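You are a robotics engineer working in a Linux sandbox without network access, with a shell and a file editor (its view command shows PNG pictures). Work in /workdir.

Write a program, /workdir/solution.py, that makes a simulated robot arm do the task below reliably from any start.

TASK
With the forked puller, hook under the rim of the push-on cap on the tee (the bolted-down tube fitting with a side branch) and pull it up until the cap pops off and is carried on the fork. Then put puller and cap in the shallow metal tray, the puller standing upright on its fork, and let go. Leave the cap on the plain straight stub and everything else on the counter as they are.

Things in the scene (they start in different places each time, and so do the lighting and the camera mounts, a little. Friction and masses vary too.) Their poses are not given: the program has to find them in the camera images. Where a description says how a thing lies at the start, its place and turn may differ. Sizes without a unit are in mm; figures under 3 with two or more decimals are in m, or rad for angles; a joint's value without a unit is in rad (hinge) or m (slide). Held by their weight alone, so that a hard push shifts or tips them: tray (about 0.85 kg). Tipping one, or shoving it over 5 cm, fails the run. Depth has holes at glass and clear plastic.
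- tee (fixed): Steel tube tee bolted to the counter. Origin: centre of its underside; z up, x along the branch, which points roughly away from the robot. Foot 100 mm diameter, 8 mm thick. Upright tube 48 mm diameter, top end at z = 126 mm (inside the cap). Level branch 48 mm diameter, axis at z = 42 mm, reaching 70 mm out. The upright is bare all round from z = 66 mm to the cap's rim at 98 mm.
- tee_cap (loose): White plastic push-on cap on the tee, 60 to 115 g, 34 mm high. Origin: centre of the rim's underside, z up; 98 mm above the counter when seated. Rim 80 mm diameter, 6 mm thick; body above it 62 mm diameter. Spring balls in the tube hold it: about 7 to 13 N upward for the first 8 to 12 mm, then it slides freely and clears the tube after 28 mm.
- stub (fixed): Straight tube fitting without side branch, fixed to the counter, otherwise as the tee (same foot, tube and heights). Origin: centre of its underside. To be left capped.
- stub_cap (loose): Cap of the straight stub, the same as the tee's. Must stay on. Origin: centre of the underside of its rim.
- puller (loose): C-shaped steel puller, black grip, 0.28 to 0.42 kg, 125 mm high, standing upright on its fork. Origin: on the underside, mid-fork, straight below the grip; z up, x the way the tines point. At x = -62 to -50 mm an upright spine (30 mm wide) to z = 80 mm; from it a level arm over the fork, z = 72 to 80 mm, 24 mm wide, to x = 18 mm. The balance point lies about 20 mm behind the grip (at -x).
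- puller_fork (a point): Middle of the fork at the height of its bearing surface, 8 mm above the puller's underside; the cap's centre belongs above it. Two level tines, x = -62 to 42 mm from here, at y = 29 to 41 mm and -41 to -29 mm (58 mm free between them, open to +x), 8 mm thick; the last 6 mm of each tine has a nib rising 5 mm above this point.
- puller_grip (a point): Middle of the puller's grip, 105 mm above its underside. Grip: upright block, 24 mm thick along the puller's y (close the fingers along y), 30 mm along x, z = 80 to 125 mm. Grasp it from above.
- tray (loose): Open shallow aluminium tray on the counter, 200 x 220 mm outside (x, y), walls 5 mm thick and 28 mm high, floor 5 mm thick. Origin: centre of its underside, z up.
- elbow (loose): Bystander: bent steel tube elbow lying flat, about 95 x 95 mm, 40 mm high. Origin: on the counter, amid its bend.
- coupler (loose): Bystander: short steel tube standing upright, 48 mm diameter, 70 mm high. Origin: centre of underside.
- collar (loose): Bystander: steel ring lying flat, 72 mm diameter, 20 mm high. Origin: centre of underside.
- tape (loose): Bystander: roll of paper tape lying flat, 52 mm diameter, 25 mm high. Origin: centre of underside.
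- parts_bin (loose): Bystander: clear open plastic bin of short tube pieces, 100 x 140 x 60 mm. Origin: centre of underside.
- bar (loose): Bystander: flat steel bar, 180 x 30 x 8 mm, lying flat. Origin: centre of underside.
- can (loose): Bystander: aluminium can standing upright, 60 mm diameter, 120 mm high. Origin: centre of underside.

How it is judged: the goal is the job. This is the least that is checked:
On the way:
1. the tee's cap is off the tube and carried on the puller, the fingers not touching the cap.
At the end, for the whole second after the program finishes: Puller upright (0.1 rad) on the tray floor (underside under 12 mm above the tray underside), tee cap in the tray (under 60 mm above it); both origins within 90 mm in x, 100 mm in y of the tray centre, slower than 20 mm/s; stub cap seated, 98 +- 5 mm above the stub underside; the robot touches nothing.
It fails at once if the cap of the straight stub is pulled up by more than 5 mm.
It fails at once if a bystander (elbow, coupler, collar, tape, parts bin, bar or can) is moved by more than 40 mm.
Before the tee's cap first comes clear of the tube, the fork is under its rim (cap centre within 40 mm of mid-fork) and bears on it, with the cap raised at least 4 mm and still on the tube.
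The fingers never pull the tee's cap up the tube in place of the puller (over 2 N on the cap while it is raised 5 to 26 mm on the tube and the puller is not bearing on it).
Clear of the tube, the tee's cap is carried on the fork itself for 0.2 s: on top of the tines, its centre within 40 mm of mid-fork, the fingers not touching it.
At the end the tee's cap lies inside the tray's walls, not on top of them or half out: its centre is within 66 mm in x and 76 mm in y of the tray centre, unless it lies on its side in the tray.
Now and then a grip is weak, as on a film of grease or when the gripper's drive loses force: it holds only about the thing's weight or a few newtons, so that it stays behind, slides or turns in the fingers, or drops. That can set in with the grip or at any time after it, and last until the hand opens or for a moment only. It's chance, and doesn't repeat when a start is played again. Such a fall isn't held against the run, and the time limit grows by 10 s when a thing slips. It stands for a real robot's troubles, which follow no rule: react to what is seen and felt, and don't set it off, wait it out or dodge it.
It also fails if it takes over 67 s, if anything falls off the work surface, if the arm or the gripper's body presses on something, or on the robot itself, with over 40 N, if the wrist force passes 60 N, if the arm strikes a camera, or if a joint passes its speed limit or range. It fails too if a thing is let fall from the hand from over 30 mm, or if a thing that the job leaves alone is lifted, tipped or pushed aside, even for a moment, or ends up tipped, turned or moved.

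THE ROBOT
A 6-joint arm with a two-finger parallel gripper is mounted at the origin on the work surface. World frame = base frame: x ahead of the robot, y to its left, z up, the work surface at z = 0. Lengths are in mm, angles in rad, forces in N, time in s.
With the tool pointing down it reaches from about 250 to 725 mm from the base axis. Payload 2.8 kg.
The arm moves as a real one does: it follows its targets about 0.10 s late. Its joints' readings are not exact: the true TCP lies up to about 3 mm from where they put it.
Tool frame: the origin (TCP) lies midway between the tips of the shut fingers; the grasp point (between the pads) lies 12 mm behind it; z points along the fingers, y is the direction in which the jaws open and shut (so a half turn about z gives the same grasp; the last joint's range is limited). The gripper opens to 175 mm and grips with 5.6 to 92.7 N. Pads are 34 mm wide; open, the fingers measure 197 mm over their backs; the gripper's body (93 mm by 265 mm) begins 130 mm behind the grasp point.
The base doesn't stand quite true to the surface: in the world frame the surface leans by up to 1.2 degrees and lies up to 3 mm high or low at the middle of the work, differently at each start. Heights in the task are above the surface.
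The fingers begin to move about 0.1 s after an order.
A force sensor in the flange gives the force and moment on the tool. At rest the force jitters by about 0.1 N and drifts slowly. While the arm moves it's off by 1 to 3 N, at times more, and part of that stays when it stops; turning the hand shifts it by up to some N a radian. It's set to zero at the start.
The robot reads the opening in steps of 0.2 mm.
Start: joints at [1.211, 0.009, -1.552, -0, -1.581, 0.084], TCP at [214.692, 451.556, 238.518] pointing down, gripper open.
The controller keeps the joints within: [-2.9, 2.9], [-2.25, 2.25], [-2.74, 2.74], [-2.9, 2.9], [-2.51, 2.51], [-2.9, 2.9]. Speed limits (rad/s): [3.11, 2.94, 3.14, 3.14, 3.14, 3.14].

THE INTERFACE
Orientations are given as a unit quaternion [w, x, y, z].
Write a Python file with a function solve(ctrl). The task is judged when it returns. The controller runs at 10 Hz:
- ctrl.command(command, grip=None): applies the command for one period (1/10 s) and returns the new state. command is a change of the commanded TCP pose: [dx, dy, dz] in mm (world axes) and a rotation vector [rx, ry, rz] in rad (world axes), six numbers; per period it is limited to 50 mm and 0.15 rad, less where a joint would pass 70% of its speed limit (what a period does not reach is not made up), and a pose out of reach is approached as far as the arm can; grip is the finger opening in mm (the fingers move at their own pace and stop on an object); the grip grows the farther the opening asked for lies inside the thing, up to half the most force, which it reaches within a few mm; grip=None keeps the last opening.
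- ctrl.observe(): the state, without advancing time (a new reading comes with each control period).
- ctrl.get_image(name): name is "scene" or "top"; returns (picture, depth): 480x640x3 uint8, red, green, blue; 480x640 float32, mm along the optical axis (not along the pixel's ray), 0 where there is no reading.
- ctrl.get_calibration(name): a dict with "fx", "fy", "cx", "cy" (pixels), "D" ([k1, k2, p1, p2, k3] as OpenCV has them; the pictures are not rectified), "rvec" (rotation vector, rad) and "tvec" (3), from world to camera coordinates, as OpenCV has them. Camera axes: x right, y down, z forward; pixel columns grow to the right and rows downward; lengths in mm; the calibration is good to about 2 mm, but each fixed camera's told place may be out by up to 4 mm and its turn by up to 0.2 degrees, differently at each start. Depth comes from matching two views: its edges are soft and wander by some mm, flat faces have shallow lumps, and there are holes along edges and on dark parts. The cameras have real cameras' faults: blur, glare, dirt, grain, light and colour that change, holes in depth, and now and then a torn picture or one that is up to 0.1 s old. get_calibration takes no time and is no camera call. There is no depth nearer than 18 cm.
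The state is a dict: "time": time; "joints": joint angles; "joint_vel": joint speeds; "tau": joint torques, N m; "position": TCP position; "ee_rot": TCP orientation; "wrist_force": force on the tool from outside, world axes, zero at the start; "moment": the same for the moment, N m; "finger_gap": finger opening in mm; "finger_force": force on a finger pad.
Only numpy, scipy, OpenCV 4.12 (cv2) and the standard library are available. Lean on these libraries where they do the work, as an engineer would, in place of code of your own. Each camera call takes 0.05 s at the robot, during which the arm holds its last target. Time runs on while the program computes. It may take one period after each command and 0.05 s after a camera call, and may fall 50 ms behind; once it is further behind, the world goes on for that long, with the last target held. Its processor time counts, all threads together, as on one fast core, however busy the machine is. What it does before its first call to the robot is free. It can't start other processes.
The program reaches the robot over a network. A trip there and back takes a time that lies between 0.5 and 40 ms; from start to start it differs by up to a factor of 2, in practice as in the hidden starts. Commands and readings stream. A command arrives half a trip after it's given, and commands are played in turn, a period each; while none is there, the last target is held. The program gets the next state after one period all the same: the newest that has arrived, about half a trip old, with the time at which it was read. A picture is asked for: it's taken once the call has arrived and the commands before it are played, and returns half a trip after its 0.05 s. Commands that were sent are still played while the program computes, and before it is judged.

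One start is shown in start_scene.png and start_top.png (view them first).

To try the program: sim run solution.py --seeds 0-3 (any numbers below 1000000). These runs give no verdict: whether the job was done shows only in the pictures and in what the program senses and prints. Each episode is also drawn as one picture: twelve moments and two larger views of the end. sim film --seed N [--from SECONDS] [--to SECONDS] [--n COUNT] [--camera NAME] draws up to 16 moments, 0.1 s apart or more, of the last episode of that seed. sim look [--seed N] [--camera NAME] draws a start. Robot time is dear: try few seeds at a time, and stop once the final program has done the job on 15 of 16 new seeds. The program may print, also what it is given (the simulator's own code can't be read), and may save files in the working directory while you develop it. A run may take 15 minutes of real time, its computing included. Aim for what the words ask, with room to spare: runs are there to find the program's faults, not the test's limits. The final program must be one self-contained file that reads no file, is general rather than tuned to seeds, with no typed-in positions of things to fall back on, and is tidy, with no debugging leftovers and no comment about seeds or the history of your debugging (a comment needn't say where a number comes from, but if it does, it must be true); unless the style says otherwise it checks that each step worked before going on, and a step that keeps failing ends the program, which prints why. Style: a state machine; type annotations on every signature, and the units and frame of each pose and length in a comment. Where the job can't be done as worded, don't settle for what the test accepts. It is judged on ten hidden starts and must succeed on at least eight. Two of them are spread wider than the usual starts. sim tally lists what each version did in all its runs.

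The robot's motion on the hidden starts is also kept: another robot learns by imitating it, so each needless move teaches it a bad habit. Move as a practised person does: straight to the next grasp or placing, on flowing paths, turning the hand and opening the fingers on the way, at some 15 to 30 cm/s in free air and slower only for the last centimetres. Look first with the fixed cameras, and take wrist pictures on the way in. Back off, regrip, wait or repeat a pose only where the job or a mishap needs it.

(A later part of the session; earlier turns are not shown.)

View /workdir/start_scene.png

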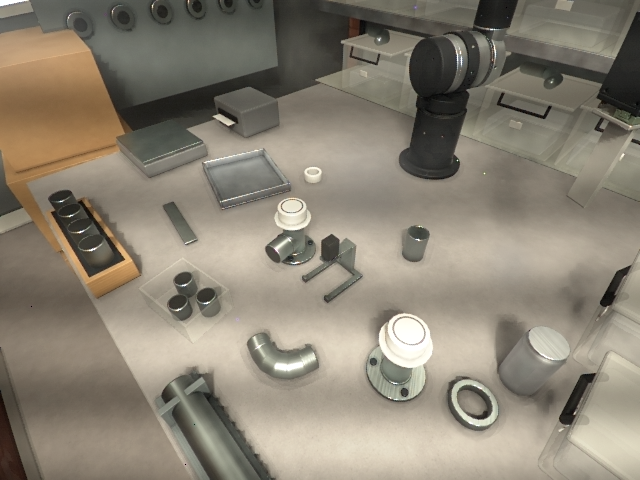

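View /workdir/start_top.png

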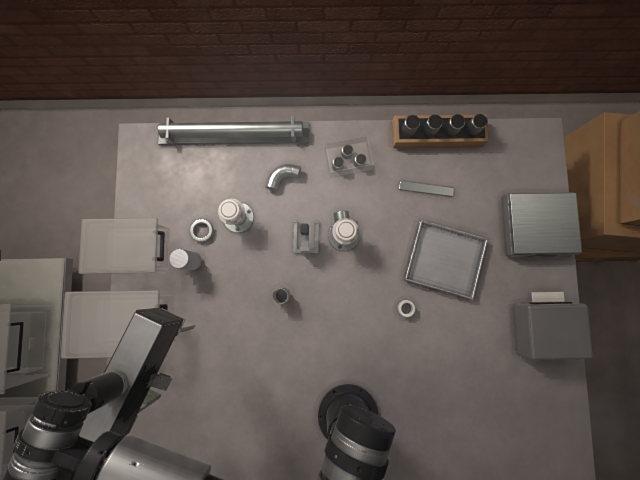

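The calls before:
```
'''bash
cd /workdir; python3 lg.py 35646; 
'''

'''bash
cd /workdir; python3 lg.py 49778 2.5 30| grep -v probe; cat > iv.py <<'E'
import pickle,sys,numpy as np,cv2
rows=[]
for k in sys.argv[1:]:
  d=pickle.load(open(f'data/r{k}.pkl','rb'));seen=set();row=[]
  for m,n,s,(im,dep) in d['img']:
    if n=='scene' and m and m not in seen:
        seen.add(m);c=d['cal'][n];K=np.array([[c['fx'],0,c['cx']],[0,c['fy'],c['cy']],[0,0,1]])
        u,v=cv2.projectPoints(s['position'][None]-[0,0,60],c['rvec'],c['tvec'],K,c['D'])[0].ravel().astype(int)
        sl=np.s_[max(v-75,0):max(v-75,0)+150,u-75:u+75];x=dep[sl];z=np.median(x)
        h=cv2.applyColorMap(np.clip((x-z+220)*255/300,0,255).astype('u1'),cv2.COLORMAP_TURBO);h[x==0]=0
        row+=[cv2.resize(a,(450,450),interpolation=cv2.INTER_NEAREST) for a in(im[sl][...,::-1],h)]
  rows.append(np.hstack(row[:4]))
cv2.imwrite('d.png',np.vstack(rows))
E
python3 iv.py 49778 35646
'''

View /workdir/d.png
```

```text
 0.69 reach   [214.50 451.30 238.10] F [-0.30  0.20 -0.60] M [ 0.02  0.02 -0.00] gap 175.0 ff 0.0 v 0.03
 0.79 reach   [215.70 449.60 238.50] F [-0.90  1.60  0.20] M [0.10 0.06 0.02] gap 159.2 ff 0.0 v 0.10
 0.89 reach   [219.60 442.90 237.30] F [-0.80  0.90  0.10] M [0.08 0.06 0.01] gap 135.1 ff 0.0 v 0.19
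 0.99 reach   [226.90 432.90 235.50] F [-0.70  0.90  0.10] M [0.08 0.05 0.00] gap 110.0 ff 0.0 v 0.26
 1.09 reach   [236.70 419.10 233.30] F [-2.10  1.20  0.30] M [0.06 0.04 0.02] gap 84.8 ff 0.0 v 0.35
 1.19 reach   [248.60 402.20 230.70] F [-1.80  0.10 -0.50] M [0.04 0.02 0.01] gap 64.3 ff 0.0 v 0.41
 1.29 reach   [261.20 384.10 228.00] F [-1.70 -0.40  1.60] M [0.01 0.00 0.00] gap 60.5 ff 0.0 v 0.43
 1.39 reach   [273.80 365.90 225.10] F [-1.00 -0.10 -0.10] M [-0.01 -0.01  0.00] gap 60.0 ff 0.0 v 0.44
 1.49 reach   [286.30 347.80 222.20] F [-2.50 -0.10  0.50] M [0.02 0.01 0.00] gap 60.0 ff 0.0 v 0.46
 1.59 reach   [298.80 329.70 219.30] F [-3.60  1.00 -1.10] M [0.01 0.02 0.03] gap 60.0 ff 0.0 v 0.47
 1.69 reach   [311.20 311.70 216.30] F [-3.60 -0.90 -0.00] M [0.01 0.01 0.01] gap 60.0 ff 0.0 v 0.48
 1.79 reach   [323.70 293.60 213.40] F [-5.30  0.60  0.60] M [ 0.02  0.01 -0.01] gap 60.0 ff 0.0 v 0.49
 1.89 reach   [336.10 275.60 210.40] F [-4.50 -0.80  1.20] M [ 0.01  0.02 -0.01] gap 60.0 ff 0.0 v 0.50
 1.99 reach   [348.50 257.50 207.50] F [-4.90 -0.30  0.10] M [ 0.03  0.00 -0.01] gap 60.0 ff 0.0 v 0.50
 2.09 reach   [361.00 239.50 204.90] F [-4.30 -0.20 -0.80] M [ 0.01  0.01 -0.01] gap 60.0 ff 0.0 v 0.51
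 2.19 reach   [373.60 221.60 203.20] F [-4.20  1.20 -0.50] M [ 0.01  0.04 -0.02] gap 60.0 ff 0.0 v 0.51
 2.29 reach   [385.90 203.50 200.50] F [-4.40  0.80  1.30] M [ 0.02  0.02 -0.02] gap 60.0 ff 0.0 v 0.50
 2.39 reach   [397.30 184.90 196.20] F [-5.60  0.50  0.70] M [-0.01  0.03 -0.04] gap 60.0 ff 0.0 v 0.50
 2.49 reach   [409.20 166.60 192.70] F [-6.40  1.20 -0.20] M [ 0.01 -0.00 -0.03] gap 60.0 ff 0.0 v 0.49
 2.59 reach   [421.60 148.70 189.80] F [-6.90  1.90 -0.10] M [ 0.02  0.01 -0.04] gap 60.0 ff 0.0 v 0.48
 2.69 reach   [434.00 130.80 186.90] F [-7.30  0.50  0.90] M [ 0.00  0.01 -0.05] gap 60.0 ff 0.0 v 0.47
 2.79 reach   [446.30 112.90 184.00] F [-8.00  1.50  1.30] M [ 0.03  0.01 -0.05] gap 60.0 ff 0.0 v 0.46
 2.89 reach   [458.70  94.90 181.10] F [-8.70  2.20  0.40] M [ 0.01  0.02 -0.08] gap 60.0 ff 0.0 v 0.44
 2.99 reach   [471.10  77.00 178.10] F [-9.00  1.50 -0.10] M [ 0.01  0.01 -0.08] gap 60.0 ff 0.0 v 0.42
 3.09 reach   [483.20  60.10 173.20] F [-8.30  1.90 -0.50] M [-0.04 -0.03 -0.10] gap 60.0 ff 0.0 v 0.36
 3.19 reach   [492.80  46.40 163.10] F [-8.40  0.90 -1.20] M [-0.11  0.05 -0.10] gap 60.0 ff 0.0 v 0.26
 3.29 reach   [500.60  38.10 149.20] F [-7.10  2.60  0.30] M [-0.07 -0.09 -0.11] gap 60.0 ff 0.0 v 0.33
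 3.39 reach   [503.10  33.90 132.00] F [-8.00  1.30 -0.10] M [-0.04 -0.02 -0.09] gap 60.0 ff 0.0 v 0.32
 3.49 reach   [503.20  32.50 116.80] F [-8.40  2.00 -2.00] M [-0.00  0.03 -0.08] gap 60.0 ff 0.0 v 0.25
 3.59 reach   [503.00  32.50 106.00] F [-8.60  2.90 -1.40] M [ 0.03  0.02 -0.08] gap 60.0 ff 0.0 v 0.18
 3.69 reach   [503.20  32.80  97.90] F [-9.10  2.40 -0.60] M [ 0.03  0.02 -0.11] gap 60.0 ff 0.0 v 0.16
 3.79 reach   [502.90  32.90  90.90] F [-8.40  3.10 -0.70] M [ 0.01  0.02 -0.10] gap 60.0 ff 0.0 v 0.09
 3.89 close   [502.50  32.90  87.40] F [-8.90  2.60 -0.20] M [ 0.02  0.02 -0.10] gap 60.0 ff 0.0 v 0.02
 3.99 close   [502.70  33.00  87.10] F [-8.90  2.70  0.50] M [ 0.02  0.01 -0.09] gap 44.4 ff 0.0 v 0.00
 4.09 close   [502.80  33.00  87.20] F [-8.00  3.80  0.30] M [-0.02 -0.07 -0.05] gap 23.8 ff 46.5 v 0.01
 4.19 close   [502.90  33.10  87.20] F [-8.50  2.90  1.20] M [-0.06  0.04 -0.10] gap 23.8 ff 46.3 v 0.00
 4.29 close   [502.80  33.10  87.10] F [-8.50  3.10  1.00] M [-0.07  0.02 -0.09] gap 23.8 ff 46.3 v 0.00
 4.39 close   [502.80  33.20  87.10] F [-8.90  2.20  0.50] M [-0.26  0.12 -0.06] gap 23.8 ff 46.3 v 0.00
 4.49 close   [502.80  33.40  87.10] F [-8.80  2.30  0.30] M [-0.27  0.12 -0.06] gap 23.8 ff 46.3 v 0.00
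 4.59 close   [502.80  33.50  87.10] F [-8.90  2.10  0.10] M [-0.26  0.13 -0.08] gap 23.8 ff 46.3 v 0.00
 4.69 bring   [502.80  33.60  87.10] F [-8.90  2.00  0.30] M [-0.28  0.12 -0.06] gap 23.8 ff 46.3 v 0.00
 4.79 bring   [501.80  33.60  88.00] F [-8.90  2.80 -4.50] M [ 0.00 -0.06 -0.10] gap 23.8 ff 46.3 v 0.15
 4.89 bring   [500.80  33.50  96.00] F [-9.00  2.40 -5.30] M [-0.05  0.01 -0.10] gap 23.8 ff 46.3 v 0.26
 4.99 bring   [502.10  33.70 112.20] F [-9.10  2.10 -3.50] M [-0.04 -0.06 -0.10] gap 23.8 ff 46.3 v 0.36
 5.09 bring   [503.10  33.90 133.10] F [-9.10  3.00 -3.70] M [-0.03 -0.03 -0.10] gap 23.8 ff 46.3 v 0.47
 5.19 bring   [503.70  34.00 158.30] F [-8.50  2.30 -2.70] M [-0.02 -0.05 -0.12] gap 23.8 ff 46.3 v 0.53
 5.29 bring   [504.40  34.30 185.10] F [-9.10  1.30 -2.70] M [-0.08 -0.10 -0.10] gap 23.8 ff 46.3 v 0.51
 5.39 bring   [503.70  36.00 209.00] F [-8.70  1.50 -2.60] M [-0.11 -0.13 -0.10] gap 23.8 ff 46.3 v 0.39
 5.49 bring   [500.00  40.30 226.00] F [-7.40  1.80 -1.90] M [-0.08 -0.11 -0.08] gap 23.8 ff 46.3 v 0.41
 5.59 bring   [493.70  47.30 236.70] F [-8.20  2.10 -4.30] M [-0.09  0.01 -0.08] gap 23.8 ff 46.3 v 0.61
 5.69 bring   [486.10  57.40 243.20] F [-7.50  0.50 -2.30] M [-0.09 -0.16 -0.08] gap 23.8 ff 46.3 v 0.74
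 5.79 bring   [475.40  69.00 244.20] F [-7.70  1.30 -3.50] M [-0.03 -0.03 -0.05] gap 23.8 ff 46.3 v 0.77
 5.89 bring   [464.50  80.70 244.20] F [-7.50  0.70 -3.90] M [-0.01 -0.04 -0.05] gap 23.8 ff 46.3 v 0.77
 5.99 bring   [454.00  92.30 244.40] F [-8.00 -0.90 -2.80] M [-0.03 -0.06 -0.03] gap 23.8 ff 46.3 v 0.76
 6.09 bring   [443.40 103.90 244.60] F [-5.90  0.40 -3.10] M [ 0.01 -0.05 -0.04] gap 23.8 ff 46.3 v 0.75
 6.19 bring   [432.90 115.40 244.80] F [-5.70  0.80 -3.10] M [ 0.00 -0.06 -0.04] gap 23.8 ff 46.3 v 0.74
 6.29 bring   [422.60 126.90 244.80] F [-4.60 -0.70 -2.90] M [ 0.04 -0.02 -0.03] gap 23.8 ff 46.3 v 0.70
 6.39 bring   [412.40 137.00 243.10] F [-5.20  0.90 -1.30] M [ 0.14 -0.06 -0.02] gap 23.8 ff 46.3 v 0.55
 6.49 bring   [404.50 144.50 236.10] F [-4.20 -1.00 -2.00] M [ 0.13 -0.00 -0.03] gap 23.8 ff 46.3 v 0.38
 6.59 bring   [400.00 149.40 223.20] F [-4.70 -0.60 -2.10] M [0.11 0.01 0.01] gap 23.8 ff 46.3 v 0.35
 6.69 bring   [397.40 151.40 207.00] F [-5.20 -1.40 -1.90] M [ 0.10 -0.01  0.01] gap 23.8 ff 46.3 v 0.32
 6.79 bring   [396.70 151.70 192.30] F [-4.30 -0.70 -4.10] M [ 0.03 -0.04 -0.02] gap 23.8 ff 46.3 v 0.30
 6.89 bring   [396.70 151.70 179.50] F [-3.90 -1.60 -4.00] M [-0.00 -0.05  0.00] gap 23.8 ff 46.3 v 0.22
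 6.99 bring   [396.20 151.50 170.50] F [-3.60 -1.00 -4.10] M [ 0.03 -0.06  0.00] gap 23.8 ff 46.3 v 0.11
 7.09 bring   [396.20 151.50 166.90] F [-3.90 -1.20 -3.70] M [ 0.04 -0.08 -0.02] gap 23.8 ff 46.3 v 0.03
 7.51 hook    [396.40 151.60 165.60] F [-4.60 -1.50 -1.70] M [ 0.02 -0.07 -0.00] gap 23.8 ff 46.3 v 0.04
 7.61 hook    [398.00 152.40 164.50] F [-5.50 -1.40 -3.90] M [-0.06  0.10 -0.01] gap 23.8 ff 46.3 v 0.15
 7.71 hook    [404.60 155.80 165.20] F [-3.70 -1.00 -2.60] M [ 0.04 -0.12 -0.01] gap 23.8 ff 46.3 v 0.22
 7.81 hook    [411.30 159.50 165.50] F [-4.20 -0.60 -2.40] M [ 0.02 -0.09 -0.02] gap 23.8 ff 46.3 v 0.21
 7.91 hook    [417.60 162.60 165.50] F [-4.30 -1.40 -2.80] M [ 0.01 -0.07 -0.02] gap 23.8 ff 46.3 v 0.20
 8.01 hook    [423.90 165.70 165.60] F [-4.30 -0.60 -2.60] M [ 0.03 -0.06 -0.00] gap 23.8 ff 46.3 v 0.20
 8.11 hook    [430.20 168.90 165.70] F [-4.00 -0.90 -2.80] M [ 0.03 -0.09 -0.03] gap 23.8 ff 46.3 v 0.20
 8.21 hook    [436.50 171.90 165.70] F [-3.80 -1.80 -3.70] M [-0.59 -0.20 -0.07] gap 23.8 ff 46.3 v 0.20
 8.31 hook    [442.90 174.50 165.60] F [-4.70 -1.00 -2.80] M [-0.05 -0.07 -0.02] gap 23.8 ff 46.3 v 0.20
 8.41 hook    [449.60 177.00 165.60] F [-3.70 -0.70 -2.90] M [ 0.02 -0.09  0.00] gap 23.8 ff 46.3 v 0.20
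 8.51 hook    [456.10 179.30 165.50] F [-4.00 -1.10 -3.00] M [ 0.04 -0.06 -0.01] gap 23.8 ff 46.3 v 0.20
 8.61 hook    [462.70 181.70 165.40] F [-4.30 -0.20 -3.40] M [ 0.03 -0.07 -0.01] gap 23.8 ff 46.3 v 0.20
 8.71 hook    [469.30 184.30 165.30] F [-4.10 -1.30 -3.20] M [ 0.02 -0.06 -0.01] gap 23.8 ff 46.3 v 0.20
 8.81 hook    [475.20 186.70 165.10] F [-3.10 -0.60 -2.70] M [ 0.08 -0.19 -0.02] gap 23.8 ff 46.3 v 0.14
 8.91 hook    [477.80 187.70 164.60] F [-4.00 -1.00 -3.20] M [ 0.06 -0.17  0.00] gap 23.8 ff 46.3 v 0.03
 9.01 hook    [478.00 187.80 164.60] F [-4.70 -1.20 -3.10] M [ 0.01 -0.03 -0.01] gap 23.8 ff 46.3 v 0.00
 9.11 probe   [478.00 187.80 164.60] F [-4.30 -1.40 -3.10] M [ 0.02 -0.08 -0.02] gap 23.8 ff 46.3 v 0.00
 9.21 probe   [478.00 187.80 164.60] F [-4.50 -1.20 -2.90] M [ 0.02 -0.07 -0.01] gap 23.8 ff 46.3 v 0.00
 9.31 probe   [478.00 187.80 164.60] F [-4.30 -1.00 -2.90] M [ 0.02 -0.08 -0.02] gap 23.8 ff 46.3 v 0.00
 9.41 probe   [478.00 187.80 164.60] F [-4.30 -1.00 -2.80] M [ 0.02 -0.08 -0.01] gap 23.8 ff 46.3 v 0.01
 9.51 probe   [478.00 187.90 164.60] F [-4.20 -1.40 -3.00] M [-0.01 -0.09 -0.02] gap 23.8 ff 46.3 v 0.01
 9.61 probe   [477.60 188.50 164.80] F [-4.20 -0.90 -2.70] M [ 0.02 -0.06 -0.01] gap 23.8 ff 46.3 v 0.02
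 9.71 probe   [477.20 189.30 165.10] F [-2.50 -3.90 -3.60] M [-1.16 -0.61  0.02] gap 23.8 ff 46.3 v 0.01
 9.81 probe   [477.10 189.30 165.20] F [-2.40 -4.90 -3.50] M [-1.30 -0.70  0.04] gap 23.8 ff 46.4 v 0.00
 9.91 probe   [477.10 189.30 165.20] F [-2.70 -4.70 -3.60] M [-1.29 -0.65  0.03] gap 23.8 ff 46.3 v 0.03
10.01 probe   [477.20 189.10 165.20] F [-4.10 -1.20 -3.10] M [ 0.00 -0.09 -0.02] gap 23.8 ff 46.3 v 0.01
10.11 probe   [477.30 188.70 165.20] F [-4.30 -1.00 -2.40] M [ 0.02 -0.07 -0.02] gap 23.8 ff 46.3 v 0.01
10.21 probe   [477.50 188.30 165.20] F [-3.80 -1.00 -2.60] M [ 0.05 -0.08 -0.02] gap 23.8 ff 46.3 v 0.01
10.31 probe   [477.80 187.50 165.20] F [-3.70 -1.00 -3.00] M [ 0.04 -0.05 -0.01] gap 23.8 ff 46.3 v 0.02
10.41 probe   [478.10 186.70 165.20] F [-3.80 -0.90 -2.70] M [ 0.03 -0.07 -0.01] gap 23.8 ff 46.3 v 0.01
10.51 probe   [478.30 186.10 165.20] F [-3.30 -0.70 -2.60] M [ 0.02 -0.09  0.01] gap 23.8 ff 46.3 v 0.01
10.61 probe   [478.50 185.50 165.20] F [-3.40 -0.50 -3.10] M [ 0.04 -0.07 -0.01] gap 23.8 ff 46.3 v 0.01
10.71 probe   [478.70 185.10 165.20] F [-3.60 -0.70 -3.00] M [ 0.03 -0.07 -0.01] gap 23.8 ff 46.3 v 0.01
10.81 probe   [478.90 184.60 165.20] F [-3.80 -0.70 -3.00] M [ 0.03 -0.07 -0.01] gap 23.8 ff 46.3 v 0.01
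10.91 probe   [479.10 184.20 165.20] F [-3.30 -0.50 -2.90] M [ 0.05 -0.06 -0.03] gap 23.8 ff 46.3 v 0.01
11.01 probe   [479.20 183.80 165.20] F [-3.60 -0.70 -3.10] M [ 0.04 -0.07 -0.00] gap 23.8 ff 46.3 v 0.01
11.11 probe   [479.30 183.30 165.20] F [-3.60 -0.40 -3.10] M [ 0.01 -0.06 -0.02] gap 23.8 ff 46.3 v 0.01
11.21 probe   [479.40 182.80 165.20] F [-3.70 -0.80 -2.90] M [ 0.05 -0.07 -0.00] gap 23.8 ff 46.3 v 0.01
11.31 probe   [479.60 182.40 165.20] F [-3.80 -0.70 -3.20] M [ 0.04 -0.07 -0.00] gap 23.8 ff 46.3 v 0.01
11.41 probe   [479.80 181.90 165.20] F [-3.40 -0.80 -3.40] M [ 0.04 -0.07 -0.00] gap 23.8 ff 46.3 v 0.01
11.51 probe   [480.00 181.40 165.20] F [-3.40 -1.10 -3.20] M [ 0.01 -0.07 -0.01] gap 23.8 ff 46.3 v 0.01
11.61 probe   [480.10 181.00 165.20] F [-3.90 -0.80 -3.10] M [ 0.03 -0.07 -0.00] gap 23.8 ff 46.3 v 0.01
11.71 probe   [480.30 180.50 165.20] F [-3.70 -1.10 -3.30] M [ 0.02 -0.06 -0.01] gap 23.8 ff 46.3 v 0.01
11.81 probe   [480.60 180.10 165.30] F [-4.00 -0.90 -3.40] M [ 0.03 -0.06 -0.02] gap 23.8 ff 46.3 v 0.01
11.91 probe   [480.80 179.90 165.50] F [-4.40  0.10 -3.40] M [ 0.44  0.12 -0.04] gap 23.8 ff 46.3 v 0.01
12.01 probe   [480.80 179.70 165.40] F [-4.70  1.10 -3.80] M [ 0.93  0.29 -0.02] gap 23.8 ff 46.3 v 0.01
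12.11 probe   [480.90 179.60 165.40] F [-5.60  2.80 -4.20] M [ 1.51  0.52 -0.07] gap 23.8 ff 46.3 v 0.01
12.21 probe   [480.90 179.50 165.40] F [-5.90  3.80 -4.30] M [ 1.74  0.63 -0.05] gap 23.8 ff 46.3 v 0.00
12.31 probe   [480.60 180.20 165.40] F [-3.10 -1.90 -2.80] M [-0.07 -0.12 -0.01] gap 23.8 ff 46.3 v 0.08
12.41 probe   [479.30 183.80 165.40] F [-4.00 -1.30 -2.30] M [ 0.04 -0.09 -0.01] gap 23.8 ff 46.3 v 0.08
12.51 probe   [478.10 187.00 165.40] F [-4.40  0.10 -2.00] M [ 0.17 -0.04  0.00] gap 23.8 ff 46.3 v 0.04
12.61 probe   [477.90 187.50 165.50] F [-3.90 -0.60 -2.40] M [ 0.04 -0.07 -0.00] gap 23.8 ff 46.3 v 0.01
12.71 pull    [477.90 187.50 165.50] F [-3.40 -0.80 -2.70] M [ 0.06 -0.14 -0.01] gap 23.8 ff 46.3 v 0.01
12.81 pull    [477.40 187.20 167.20] F [-4.20 -0.70 -3.60] M [ 0.03 -0.05 -0.01] gap 23.8 ff 46.3 v 0.07
12.91 pull    [477.60 187.30 170.80] F [-3.10 -0.90 -3.60] M [ 0.03 -0.08 -0.01] gap 23.8 ff 46.3 v 0.08
13.01 pull    [477.80 187.50 175.10] F [-3.90 -2.00 -2.60] M [ 0.03 -0.08 -0.02] gap 23.8 ff 46.3 v 0.08
13.11 pull    [477.80 187.50 179.20] F [-3.60 -0.10 -9.00] M [ 0.12 -0.24 -0.02] gap 23.8 ff 46.3 v 0.08
13.21 pull    [477.60 187.40 183.00] F [-3.60 -0.70 -9.50] M [ 0.09 -0.26 -0.01] gap 23.8 ff 46.3 v 0.09
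13.31 pull    [477.80 187.30 187.50] F [-2.60 -2.00 -5.90] M [-0.82 -0.41 -0.05] gap 23.8 ff 46.4 v 0.09
13.41 pull    [478.40 186.80 192.40] F [-2.80 -4.40 -5.30] M [-1.07 -0.52  0.00] gap 23.8 ff 46.3 v 0.08
13.51 pull    [478.50 186.90 197.20] F [-3.80 -0.40 -4.70] M [ 0.11 -0.12 -0.02] gap 23.8 ff 46.3 v 0.13
13.61 pull    [478.50 186.90 204.80] F [-3.80 -1.40 -5.20] M [ 0.03 -0.06 -0.02] gap 23.8 ff 46.3 v 0.18
13.71 pull    [478.80 187.20 214.60] F [-4.10 -0.70 -4.40] M [ 0.05 -0.09  0.01] gap 23.8 ff 46.3 v 0.18
13.81 pull    [479.20 187.70 222.70] F [-3.10 -1.40 -3.20] M [ 0.04 -0.09 -0.01] gap 23.8 ff 46.3 v 0.11
13.91 pull    [479.10 187.80 225.60] F [-3.90 -0.80 -3.80] M [ 0.03 -0.08 -0.01] gap 23.8 ff 46.3 v 0.02
14.39 carry   [478.30 187.70 225.70] F [-4.00 -0.80 -5.30] M [ 0.02 -0.09 -0.00] gap 23.8 ff 46.3 v 0.05
14.49 carry   [477.60 187.30 228.60] F [-4.40  0.30 -5.90] M [ 0.13  0.00 -0.01] gap 23.8 ff 46.3 v 0.13
14.59 carry   [479.20 184.40 235.90] F [-4.20  1.80 -4.30] M [ 0.32 -0.01  0.01] gap 23.8 ff 46.3 v 0.15
14.69 carry   [482.80 174.30 241.20] F [-3.80  0.90 -2.80] M [ 0.33 -0.04 -0.01] gap 23.8 ff 46.3 v 0.29
14.79 carry   [487.90 157.00 242.90] F [-3.30 -0.40 -4.00] M [ 0.18 -0.01 -0.02] gap 23.8 ff 46.3 v 0.40
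14.89 carry   [494.10 136.30 243.70] F [-3.30 -1.20 -3.40] M [ 0.04 -0.08 -0.01] gap 23.8 ff 46.3 v 0.43
14.99 carry   [499.50 114.90 243.70] F [-3.70 -1.00 -3.40] M [ 0.00 -0.10 -0.00] gap 23.8 ff 46.3 v 0.43
15.09 carry   [504.30  93.60 243.80] F [-4.30 -1.70 -3.00] M [ 0.00 -0.04 -0.01] gap 23.8 ff 46.3 v 0.42
15.19 carry   [510.00  72.70 244.10] F [-4.30 -1.10 -5.20] M [ 0.01 -0.06  0.01] gap 23.8 ff 46.3 v 0.42
15.29 carry   [515.70  51.90 244.00] F [-4.80 -0.20 -4.50] M [ 0.05 -0.03 -0.01] gap 23.8 ff 46.3 v 0.42
15.39 carry   [521.40  30.80 243.90] F [-3.50 -0.90 -3.60] M [ 0.01 -0.08 -0.00] gap 23.8 ff 46.3 v 0.41
15.49 carry   [527.10   9.70 243.80] F [-4.00 -1.00 -4.00] M [ 0.02 -0.05 -0.01] gap 23.8 ff 46.3 v 0.41
15.59 carry   [532.80 -11.40 243.70] F [-4.80 -0.60 -4.40] M [ 0.03 -0.06 -0.01] gap 23.8 ff 46.3 v 0.40
15.69 carry   [538.60 -32.50 243.70] F [-4.20 -0.40 -5.10] M [ 0.01 -0.06 -0.00] gap 23.8 ff 46.3 v 0.39
15.79 carry   [544.30 -53.60 243.60] F [-3.90 -0.30 -4.60] M [ 0.03 -0.05 -0.00] gap 23.8 ff 46.3 v 0.38
15.89 carry   [550.00 -74.70 243.60] F [-4.10 -0.70 -5.10] M [ 0.03 -0.05 -0.01] gap 23.8 ff 46.3 v 0.37
15.99 carry   [555.80 -95.80 243.50] F [-4.10 -1.30 -4.00] M [ 0.02 -0.07 -0.00] gap 23.8 ff 46.3 v 0.36
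16.09 carry   [ 561.50 -116.90  243.50] F [-4.90 -1.70 -4.60] M [ 0.02 -0.07 -0.01] gap 23.8 ff 46.3 v 0.35
16.19 carry   [ 567.20 -137.90  243.20] F [-4.40 -0.90 -4.10] M [ 0.01 -0.06  0.00] gap 23.8 ff 46.3 v 0.35
16.29 carry   [ 572.80 -158.50  241.30] F [-3.00 -0.90 -2.50] M [-0.04 -0.18 -0.02] gap 23.8 ff 46.3 v 0.31
16.39 carry   [ 576.10 -177.10  235.00] F [-4.00 -0.80 -2.30] M [-0.08  0.05  0.02] gap 23.8 ff 46.3 v 0.28
16.49 carry   [ 580.30 -192.10  222.70] F [-5.10 -1.90 -5.20] M [-0.14  0.04 -0.01] gap 23.8 ff 46.3 v 0.23
16.59 carry   [ 584.00 -201.90  208.60] F [-3.60 -1.70 -3.20] M [-0.18 -0.18 -0.01] gap 23.8 ff 46.3 v 0.29
16.69 carry   [ 584.80 -206.40  192.30] F [-2.80 -2.10 -3.70] M [-0.06 -0.08 -0.02] gap 23.8 ff 46.3 v 0.30
16.79 carry   [ 584.60 -207.70  176.30] F [-4.00 -1.20 -4.10] M [-0.01 -0.08 -0.01] gap 23.8 ff 46.3 v 0.30
16.89 carry   [ 584.50 -207.80  161.30] F [-3.20 -1.20 -3.70] M [ 0.03 -0.09 -0.01] gap 23.8 ff 46.3 v 0.30
16.99 carry   [ 584.40 -207.90  146.50] F [-4.30 -1.00 -2.80] M [ 0.03 -0.07 -0.02] gap 23.8 ff 46.3 v 0.29
17.09 carry   [ 584.20 -207.90  131.60] F [-4.00 -0.90 -4.30] M [ 0.05 -0.08 -0.00] gap 23.8 ff 46.3 v 0.28
17.19 carry   [ 583.60 -208.00  117.80] F [-3.80  0.20 -6.30] M [ 0.03 -0.07  0.01] gap 23.8 ff 46.3 v 0.20
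17.29 carry   [ 583.10 -208.10  109.00] F [-3.80 -1.50 -5.50] M [ 0.05 -0.06 -0.01] gap 23.8 ff 46.3 v 0.10
17.39 down    [ 583.40 -208.40  106.10] F [-3.60 -1.40 -4.80] M [ 0.04 -0.09 -0.01] gap 23.8 ff 46.3 v 0.05
17.49 down    [ 584.00 -208.70  105.10] F [-3.30 -1.00 -3.40] M [ 0.04 -0.10 -0.01] gap 23.8 ff 46.3 v 0.04
17.59 down    [ 584.10 -208.70  102.90] F [-3.60 -0.50 -3.60] M [ 0.03 -0.08  0.01] gap 23.8 ff 46.3 v 0.04
17.69 down    [ 583.70 -208.60  100.10] F [-3.70 -0.30 -4.20] M [ 0.05 -0.07 -0.01] gap 23.8 ff 46.3 v 0.05
17.79 down    [ 583.50 -208.60   97.30] F [-3.60 -0.40 -3.70] M [ 0.06 -0.10  0.01] gap 23.8 ff 46.3 v 0.05
17.89 down    [ 583.50 -208.60   94.80] F [-3.50 -0.40 -3.20] M [ 0.04 -0.10 -0.01] gap 23.8 ff 46.3 v 0.05
17.99 down    [ 583.40 -208.60   92.30] F [-4.10 -0.80 -3.80] M [ 0.04 -0.09 -0.01] gap 23.8 ff 46.3 v 0.05
18.09 down    [ 583.60 -208.80   91.10] F [-6.40 -0.20 17.20] M [1.09 0.98 0.04] gap 23.8 ff 46.4 v 0.00
18.19 open    [ 583.70 -209.10   91.00] F [-8.10 -0.60 26.60] M [1.05 1.58 0.16] gap 23.8 ff 46.5 v 0.01
18.29 open    [ 584.10 -209.10   88.70] F [-3.30 -1.20  0.30] M [-0.02 -0.03  0.01] gap 39.5 ff 0.0 v 0.02
18.39 open    [ 583.40 -208.90   87.70] F [-3.60 -1.00  0.10] M [ 0.02 -0.02 -0.01] gap 56.9 ff 0.0 v 0.00
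18.49 open    [ 583.40 -209.00   87.70] F [-4.00 -1.00  0.60] M [ 0.00 -0.02 -0.01] gap 59.7 ff 0.0 v 0.00
18.59 open    [ 583.40 -209.00   87.60] F [-4.00 -0.90  0.40] M [ 0.01 -0.00 -0.02] gap 60.0 ff 0.0 v 0.00
18.69 open    [ 583.40 -208.90   87.70] F [-3.70 -1.00  0.30] M [ 0.00 -0.00 -0.02] gap 60.0 ff 0.0 v 0.00
18.79 open    [ 582.70 -208.80   88.20] F [-4.10 -0.80 -0.60] M [ 0.02 -0.00 -0.02] gap 60.0 ff 0.0 v 0.12
18.89 open    [ 581.60 -208.50   94.70] F [-4.60 -1.20 -1.00] M [ 0.02  0.01 -0.03] gap 60.0 ff 0.0 v 0.22
18.99 open    [ 582.60 -208.70  109.10] F [-4.30 -0.60 -1.70] M [ 0.01 -0.01 -0.01] gap 60.0 ff 0.0 v 0.31
19.09 open    [ 583.80 -209.10  127.80] F [-3.60 -1.30 -0.40] M [ 0.01 -0.02 -0.03] gap 60.0 ff 0.0 v 0.33
19.19 open    [ 584.80 -209.40  145.40] F [-4.00 -1.30  0.60] M [-0.01 -0.02 -0.01] gap 60.0 ff 0.0 v 0.28
19.29 open    [ 585.00 -209.40  157.90] F [-3.00 -0.80 -0.00] M [-0.00 -0.01  0.01] gap 60.0 ff 0.0 v 0.19
19.39 open    [ 584.90 -209.40  164.90] F [-3.00 -1.70  0.30] M [-0.01 -0.00 -0.02] gap 60.0 ff 0.0 v 0.09
19.49 open    [ 584.50 -209.30  167.00] F [-3.50 -1.40  0.40] M [ 0.01 -0.02 -0.02] gap 60.0 ff 0.0 v 0.02
```

```text
 2.56 reach   [443.60  67.60 172.50] F [ 3.50 -2.30  0.90] M [-0.19 -0.14 -0.03] gap 60.0 ff 0.0 v 0.38
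 2.66 reach   [452.10  56.00 158.80] F [ 4.10 -2.30  0.90] M [-0.22 -0.19 -0.02] gap 60.0 ff 0.0 v 0.35
 2.76 reach   [455.20  50.30 141.60] F [ 4.60 -1.00 -1.10] M [-0.16 -0.17 -0.02] gap 60.0 ff 0.0 v 0.34
 2.86 reach   [455.70  48.70 126.10] F [ 3.10 -2.10 -0.60] M [-0.11 -0.09 -0.02] gap 60.0 ff 0.0 v 0.26
 2.96 reach   [455.90  49.10 115.00] F [ 3.10 -1.10  0.10] M [-0.05 -0.12 -0.04] gap 60.0 ff 0.0 v 0.20
 3.06 reach   [456.30  49.30 106.50] F [ 4.10 -1.20  0.30] M [-0.04 -0.14 -0.03] gap 60.0 ff 0.0 v 0.17
 3.16 reach   [456.10  49.40  99.20] F [ 3.00 -1.70 -1.30] M [-0.07 -0.11 -0.02] gap 60.0 ff 0.0 v 0.10
 3.26 close   [455.70  49.70  95.70] F [ 3.40 -1.20 -0.20] M [-0.09 -0.09 -0.03] gap 60.0 ff 0.0 v 0.03
 3.36 close   [455.90  50.20  95.40] F [ 3.00 -1.50  0.20] M [-0.07 -0.10 -0.02] gap 44.4 ff 0.0 v 0.01
 3.46 close   [456.00  50.70  95.40] F [ 6.30 -6.20 -0.30] M [-1.01 -0.60  0.02] gap 23.8 ff 46.2 v 0.03
 3.56 close   [456.00  50.90  95.30] F [ 2.70 -1.60 -0.90] M [-0.06 -0.14 -0.02] gap 23.8 ff 46.3 v 0.00
 3.66 close   [456.00  51.00  95.30] F [ 2.90 -1.60 -1.20] M [-0.05 -0.15  0.02] gap 23.8 ff 46.3 v 0.00
 3.76 close   [456.00  51.00  95.30] F [ 2.80 -1.60 -1.20] M [-0.05 -0.17 -0.03] gap 23.8 ff 46.3 v 0.00
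 3.86 close   [456.00  51.00  95.30] F [ 2.80 -1.60 -0.90] M [-0.05 -0.16  0.00] gap 23.8 ff 46.3 v 0.00
 3.96 close   [456.00  51.00  95.30] F [ 2.40 -1.70  3.20] M [-0.02 -0.01 -0.02] gap 23.8 ff 46.3 v 0.00
 4.06 bring   [456.00  51.00  95.30] F [ 2.20 -1.50  3.30] M [-0.05  0.00 -0.02] gap 23.8 ff 46.3 v 0.00
 4.16 bring   [455.00  50.90  96.30] F [ 3.10 -1.80 -6.40] M [ 0.07 -0.17 -0.03] gap 23.8 ff 46.3 v 0.16
 4.26 bring   [453.80  50.70 104.40] F [ 3.50 -2.20 -6.00] M [-0.01 -0.14 -0.04] gap 23.8 ff 46.3 v 0.27
 4.36 bring   [454.90  50.90 120.60] F [ 3.10 -1.30 -6.30] M [-0.00 -0.23 -0.03] gap 23.8 ff 46.3 v 0.37
 4.46 bring   [455.50  51.10 141.50] F [ 4.10 -0.70 -6.00] M [-0.00 -0.21 -0.03] gap 23.8 ff 46.3 v 0.49
 4.56 bring   [455.80  51.20 166.90] F [ 3.90  0.10 -5.90] M [-0.00 -0.19 -0.02] gap 23.8 ff 46.3 v 0.54
 4.66 bring   [456.60  51.40 193.90] F [ 3.50 -1.50 -4.00] M [ 0.04 -0.17 -0.01] gap 23.8 ff 46.3 v 0.51
 4.76 bring   [458.40  50.50 218.10] F [ 3.00 -1.50 -3.50] M [ 0.07 -0.17 -0.04] gap 23.8 ff 46.3 v 0.44
 4.86 bring   [461.60  47.30 236.70] F [ 3.70 -2.00 -2.60] M [ 0.03 -0.13 -0.03] gap 23.8 ff 46.3 v 0.51
 4.96 bring   [466.10  42.00 247.40] F [ 3.50 -1.50 -2.30] M [ 0.03 -0.13 -0.03] gap 23.8 ff 46.3 v 0.76
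 5.06 bring   [472.30  34.70 251.60] F [ 4.60 -3.10 -3.70] M [-0.03 -0.22 -0.05] gap 23.8 ff 46.3 v 0.93
 5.16 bring   [479.20  26.30 251.70] F [ 3.60 -4.10 -5.50] M [-0.10 -0.25 -0.04] gap 23.8 ff 46.3 v 0.99
 5.26 bring   [486.10  17.80 251.20] F [ 6.00 -5.20 -3.60] M [-0.16 -0.28 -0.06] gap 23.8 ff 46.3 v 1.00
 5.36 bring   [493.20   9.50 251.00] F [ 6.10 -4.90 -3.40] M [-0.17 -0.29 -0.08] gap 23.8 ff 46.3 v 1.01
 5.46 bring   [500.50   1.20 251.00] F [ 5.60 -6.30 -3.80] M [-0.23 -0.30 -0.07] gap 23.8 ff 46.3 v 1.01
 5.56 bring   [507.90  -7.10 250.90] F [ 6.70 -6.90 -3.00] M [-0.28 -0.29 -0.10] gap 23.8 ff 46.3 v 1.02
 5.66 bring   [515.20 -15.30 250.60] F [ 7.60 -8.00 -3.40] M [-0.32 -0.36 -0.11] gap 23.8 ff 46.3 v 0.98
 5.76 bring   [520.70 -22.80 248.60] F [ 6.50 -9.90 -2.60] M [-0.40 -0.24 -0.10] gap 23.8 ff 46.3 v 0.79
 5.86 bring   [525.60 -28.40 241.80] F [  7.20 -10.90  -1.90] M [-0.48 -0.35 -0.10] gap 23.8 ff 46.3 v 0.55
 5.96 bring   [530.10 -31.70 230.30] F [  8.00 -10.70  -1.80] M [-0.48 -0.42 -0.13] gap 23.8 ff 46.3 v 0.30
 6.06 bring   [531.00 -33.10 214.10] F [  7.50 -10.50  -4.20] M [-0.46 -0.34 -0.11] gap 23.8 ff 46.3 v 0.31
 6.16 bring   [531.00 -33.30 198.50] F [  6.00 -10.20  -3.70] M [-0.41 -0.29 -0.12] gap 23.8 ff 46.3 v 0.30
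 6.26 bring   [530.80 -33.60 184.60] F [  5.80 -11.00  -4.90] M [-0.40 -0.30 -0.10] gap 23.8 ff 46.3 v 0.22
 6.36 bring   [530.20 -34.10 175.20] F [  6.60 -10.80  -5.40] M [-0.45 -0.30 -0.12] gap 23.8 ff 46.3 v 0.11
 6.46 bring   [530.30 -35.00 171.90] F [  6.50 -10.70  -4.80] M [-0.45 -0.31 -0.12] gap 23.8 ff 46.3 v 0.03
 6.93 hook    [530.50 -36.30 170.90] F [ 6.10 -9.90 -3.20] M [-0.36 -0.25 -0.11] gap 23.8 ff 46.3 v 0.04
 7.03 hook    [532.80 -37.60 170.10] F [  5.50 -10.90  -4.80] M [-0.35 -0.09 -0.11] gap 23.8 ff 46.3 v 0.16
 7.13 hook    [540.30 -40.40 171.10] F [  6.50 -10.00  -3.10] M [-0.40 -0.41 -0.13] gap 23.8 ff 46.3 v 0.23
 7.23 hook    [546.70 -43.70 171.60] F [ 6.80 -9.60 -4.40] M [-0.41 -0.33 -0.12] gap 23.8 ff 46.3 v 0.21
 7.33 hook    [552.30 -47.20 171.70] F [  6.40 -10.90  -4.50] M [-0.45 -0.28 -0.11] gap 23.8 ff 46.3 v 0.20
 7.43 hook    [558.10 -50.70 171.80] F [  6.40 -10.40  -4.30] M [-0.44 -0.31 -0.12] gap 23.8 ff 46.3 v 0.20
 7.53 hook    [563.90 -54.00 172.00] F [ 6.80 -9.90 -4.10] M [-0.41 -0.32 -0.12] gap 23.8 ff 46.3 v 0.21
 7.63 hook    [569.80 -57.40 172.10] F [  6.20 -10.20  -4.40] M [-0.41 -0.31 -0.12] gap 23.8 ff 46.3 v 0.21
 7.73 hook    [575.70 -60.80 172.10] F [ 6.30 -9.60 -4.20] M [-0.41 -0.30 -0.12] gap 23.8 ff 46.3 v 0.21
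 7.83 hook    [581.70 -64.20 172.00] F [  6.40 -10.10  -3.70] M [-0.40 -0.30 -0.12] gap 23.8 ff 46.3 v 0.21
 7.93 hook    [587.60 -67.70 172.00] F [ 6.60 -9.50 -4.00] M [-0.42 -0.31 -0.11] gap 23.8 ff 46.3 v 0.22
 8.03 hook    [593.50 -71.10 172.00] F [  6.40 -10.70  -4.30] M [-0.43 -0.31 -0.14] gap 23.8 ff 46.3 v 0.22
 8.13 hook    [599.50 -74.50 171.90] F [  6.20 -10.70  -4.30] M [-0.40 -0.30 -0.11] gap 23.8 ff 46.3 v 0.22
 8.23 hook    [604.90 -77.60 171.70] F [  7.00 -11.10  -3.40] M [-0.50 -0.43 -0.12] gap 23.8 ff 46.3 v 0.15
 8.33 hook    [607.20 -79.10 171.20] F [  7.00 -11.70  -3.60] M [-0.49 -0.40 -0.12] gap 23.8 ff 46.3 v 0.03
 8.43 hook    [607.10 -79.20 171.20] F [  5.80 -10.90  -4.00] M [-0.44 -0.28 -0.11] gap 23.8 ff 46.3 v 0.01
12.13 pull    [607.60 -79.30 172.40] F [  6.60 -10.80  -5.10] M [-0.41 -0.31 -0.11] gap 23.8 ff 46.3 v 0.05
12.23 pull    [607.20 -79.00 174.70] F [  6.50 -10.40  -4.50] M [-0.42 -0.27 -0.12] gap 23.8 ff 46.3 v 0.07
12.33 pull    [607.40 -79.10 178.40] F [  6.70 -10.10  -3.60] M [-0.41 -0.31 -0.11] gap 23.8 ff 46.3 v 0.08
12.43 pull    [607.40 -79.10 182.20] F [  6.50 -10.20  -4.40] M [-0.41 -0.33 -0.11] gap 23.8 ff 46.3 v 0.08
12.53 pull    [607.20 -79.10 185.50] F [ 7.30 -9.50 -8.90] M [-0.40 -0.48 -0.12] gap 23.8 ff 46.3 v 0.08
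12.63 pull    [607.00 -79.10 189.00] F [  6.70 -10.30  -9.50] M [-0.47 -0.52 -0.11] gap 23.8 ff 46.3 v 0.08
12.73 pull    [607.00 -79.10 192.90] F [  6.70 -10.80  -7.70] M [-0.48 -0.49 -0.12] gap 23.8 ff 46.3 v 0.08
12.83 pull    [607.20 -79.30 198.00] F [  6.40 -10.80  -4.60] M [-0.48 -0.32 -0.12] gap 23.8 ff 46.3 v 0.08
12.93 pull    [607.20 -79.30 203.30] F [  6.50 -10.80  -5.90] M [-0.43 -0.32 -0.12] gap 23.8 ff 46.3 v 0.13
13.03 pull    [607.10 -79.30 211.10] F [  6.80 -10.90  -5.50] M [-0.43 -0.29 -0.12] gap 23.8 ff 46.3 v 0.19
13.13 pull    [607.50 -79.40 221.00] F [  6.50 -10.80  -4.40] M [-0.42 -0.32 -0.12] gap 23.8 ff 46.3 v 0.20
13.23 pull    [608.10 -79.40 229.40] F [  6.80 -10.60  -3.90] M [-0.42 -0.33 -0.10] gap 23.8 ff 46.3 v 0.12
13.33 pull    [608.00 -79.40 232.60] F [  6.10 -10.80  -4.30] M [-0.43 -0.29 -0.11] gap 23.8 ff 46.3 v 0.03
13.82 carry   [607.30 -79.40 232.70] F [  6.00 -10.70  -5.90] M [-0.43 -0.30 -0.11] gap 23.8 ff 46.3 v 0.04
13.93 carry   [606.30 -79.40 235.30] F [  6.20 -10.50  -5.80] M [-0.31 -0.32 -0.13] gap 23.8 ff 46.3 v 0.12
14.03 carry   [604.80 -82.30 241.10] F [ 7.40 -9.00 -5.00] M [-0.17 -0.51 -0.13] gap 23.8 ff 46.3 v 0.11
14.12 carry   [600.20 -91.60 247.10] F [ 8.50 -8.20 -3.60] M [-0.16 -0.56 -0.14] gap 23.8 ff 46.3 v 0.22
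14.22 carry   [ 589.20 -106.60  249.10] F [ 7.90 -8.80 -4.30] M [-0.28 -0.48 -0.12] gap 23.8 ff 46.3 v 0.32
14.32 carry   [ 575.00 -124.40  248.80] F [  6.50 -10.00  -5.50] M [-0.43 -0.28 -0.12] gap 23.8 ff 46.3 v 0.34
14.43 carry   [ 562.70 -142.50  248.90] F [  6.10 -10.50  -5.30] M [-0.43 -0.30 -0.12] gap 23.8 ff 46.3 v 0.34
14.53 carry   [ 550.40 -160.20  248.80] F [ 7.00 -9.90 -4.10] M [-0.42 -0.33 -0.12] gap 23.8 ff 46.3 v 0.35
14.62 carry   [ 538.20 -177.80  248.70] F [  6.50 -10.90  -5.10] M [-0.40 -0.32 -0.12] gap 23.8 ff 46.3 v 0.36
14.72 carry   [ 526.00 -195.40  248.50] F [  6.60 -11.50  -4.60] M [-0.42 -0.32 -0.13] gap 23.8 ff 46.3 v 0.36
14.82 carry   [ 513.90 -213.00  248.30] F [  5.80 -10.00  -4.60] M [-0.41 -0.34 -0.12] gap 23.8 ff 46.3 v 0.37
14.93 carry   [ 501.70 -230.50  248.10] F [  6.80 -11.10  -5.60] M [-0.42 -0.33 -0.12] gap 23.8 ff 46.3 v 0.38
15.03 carry   [ 489.50 -248.00  248.00] F [  6.20 -10.90  -5.40] M [-0.40 -0.33 -0.12] gap 23.8 ff 46.3 v 0.38
15.12 carry   [ 477.50 -265.50  247.50] F [  5.80 -10.00  -4.30] M [-0.44 -0.31 -0.12] gap 23.8 ff 46.3 v 0.38
15.22 carry   [ 465.90 -282.70  245.20] F [  6.70 -10.30  -3.70] M [-0.51 -0.29 -0.12] gap 23.8 ff 46.3 v 0.36
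15.32 carry   [ 455.60 -298.00  238.80] F [  5.10 -10.80  -4.20] M [-0.53 -0.24 -0.13] gap 23.8 ff 46.3 v 0.30
15.43 carry   [ 447.70 -310.00  227.20] F [  7.20 -11.70  -3.60] M [-0.62 -0.23 -0.13] gap 23.8 ff 46.3 v 0.29
15.53 carry   [ 442.80 -317.20  212.80] F [  5.80 -11.90  -5.10] M [-0.59 -0.21 -0.11] gap 23.8 ff 46.3 v 0.31
15.62 carry   [ 440.40 -320.50  197.90] F [  7.70 -10.80  -4.40] M [-0.49 -0.26 -0.13] gap 23.8 ff 46.3 v 0.31
15.72 carry   [ 439.50 -321.60  182.80] F [  7.30 -10.90  -4.30] M [-0.43 -0.30 -0.12] gap 23.8 ff 46.3 v 0.30
15.82 carry   [ 439.60 -321.80  167.60] F [  6.70 -10.50  -4.40] M [-0.42 -0.31 -0.12] gap 23.8 ff 46.3 v 0.30
15.93 carry   [ 439.70 -321.80  152.20] F [  7.40 -10.00  -5.80] M [-0.41 -0.31 -0.11] gap 23.8 ff 46.3 v 0.29
16.02 carry   [ 439.50 -321.70  137.10] F [  7.10 -11.60  -4.70] M [-0.44 -0.34 -0.13] gap 23.8 ff 46.3 v 0.28
16.12 carry   [ 439.10 -321.50  123.60] F [  6.80 -10.50  -6.20] M [-0.40 -0.30 -0.12] gap 23.8 ff 46.3 v 0.20
16.23 carry   [ 438.80 -321.30  115.10] F [  6.80 -10.60  -6.10] M [-0.40 -0.33 -0.10] gap 23.8 ff 46.3 v 0.10
16.32 down    [ 439.20 -321.50  112.30] F [  6.20 -10.70  -4.70] M [-0.42 -0.30 -0.12] gap 23.8 ff 46.3 v 0.05
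16.43 down    [ 439.80 -321.90  111.20] F [  6.10 -10.80  -4.20] M [-0.43 -0.33 -0.12] gap 23.8 ff 46.3 v 0.05
16.52 down    [ 439.80 -321.90  108.90] F [  6.70 -10.30  -4.40] M [-0.42 -0.34 -0.11] gap 23.8 ff 46.3 v 0.05
16.62 down    [ 439.60 -321.70  106.10] F [  6.40 -10.30  -4.90] M [-0.40 -0.32 -0.11] gap 23.8 ff 46.3 v 0.05
16.73 down    [ 439.60 -321.40  103.40] F [  6.50 -10.00  -5.00] M [-0.40 -0.31 -0.12] gap 23.8 ff 46.3 v 0.05
16.82 down    [ 439.60 -321.20  100.90] F [  7.00 -10.40  -4.50] M [-0.41 -0.34 -0.14] gap 23.8 ff 46.3 v 0.05
16.93 down    [ 439.70 -321.10   98.40] F [  7.20 -11.00  -4.70] M [-0.44 -0.33 -0.12] gap 23.8 ff 46.3 v 0.05
17.02 down    [ 439.70 -321.20   96.20] F [ 5.10 -9.60 15.30] M [ 0.27  0.11 -0.12] gap 23.8 ff 46.3 v 0.03
17.12 open    [ 440.00 -321.50   96.20] F [ 3.80 -8.40 22.60] M [ 0.66  0.54 -0.13] gap 23.8 ff 46.3 v 0.01
17.23 open    [ 440.20 -321.60   94.60] F [  6.90 -11.00   0.20] M [-0.37 -0.24 -0.11] gap 39.5 ff 0.0 v 0.02
17.32 open    [ 439.80 -321.30   93.90] F [  6.50 -10.80  -0.40] M [-0.37 -0.21 -0.13] gap 56.9 ff 0.0 v 0.00
17.43 open    [ 439.80 -321.30   93.80] F [  6.60 -11.10  -0.10] M [-0.40 -0.22 -0.14] gap 59.7 ff 0.0 v 0.00
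17.52 open    [ 439.70 -321.20   93.80] F [  6.50 -11.00  -0.10] M [-0.39 -0.24 -0.12] gap 60.0 ff 0.0 v 0.00
17.62 open    [ 439.70 -321.20   93.70] F [  6.60 -11.20  -0.40] M [-0.39 -0.23 -0.12] gap 60.0 ff 0.0 v 0.00
17.73 open    [ 439.00 -320.80   94.30] F [  6.10 -10.50  -1.80] M [-0.37 -0.24 -0.12] gap 60.0 ff 0.0 v 0.12
17.82 open    [ 438.10 -320.20  101.00] F [  6.80 -10.40  -1.80] M [-0.36 -0.22 -0.10] gap 60.0 ff 0.0 v 0.23
17.93 open    [ 439.00 -320.70  115.50] F [ 6.70 -9.90 -0.90] M [-0.38 -0.26 -0.13] gap 60.0 ff 0.0 v 0.32
18.02 open    [ 440.00 -321.40  133.90] F [  6.20 -10.80  -0.60] M [-0.39 -0.25 -0.13] gap 60.0 ff 0.0 v 0.34
18.12 open    [ 440.70 -321.80  151.30] F [  6.50 -10.60   0.20] M [-0.39 -0.24 -0.12] gap 60.0 ff 0.0 v 0.28
18.23 open    [ 440.80 -321.90  163.90] F [  6.10 -11.90   0.60] M [-0.40 -0.24 -0.11] gap 60.0 ff 0.0 v 0.19
18.32 open    [ 440.70 -321.70  170.80] F [  7.00 -11.20   1.10] M [-0.39 -0.24 -0.13] gap 60.0 ff 0.0 v 0.09
18.43 open    [ 440.40 -321.60  173.10] F [  6.50 -10.80   0.60] M [-0.40 -0.22 -0.12] gap 60.0 ff 0.0 v 0.02
```

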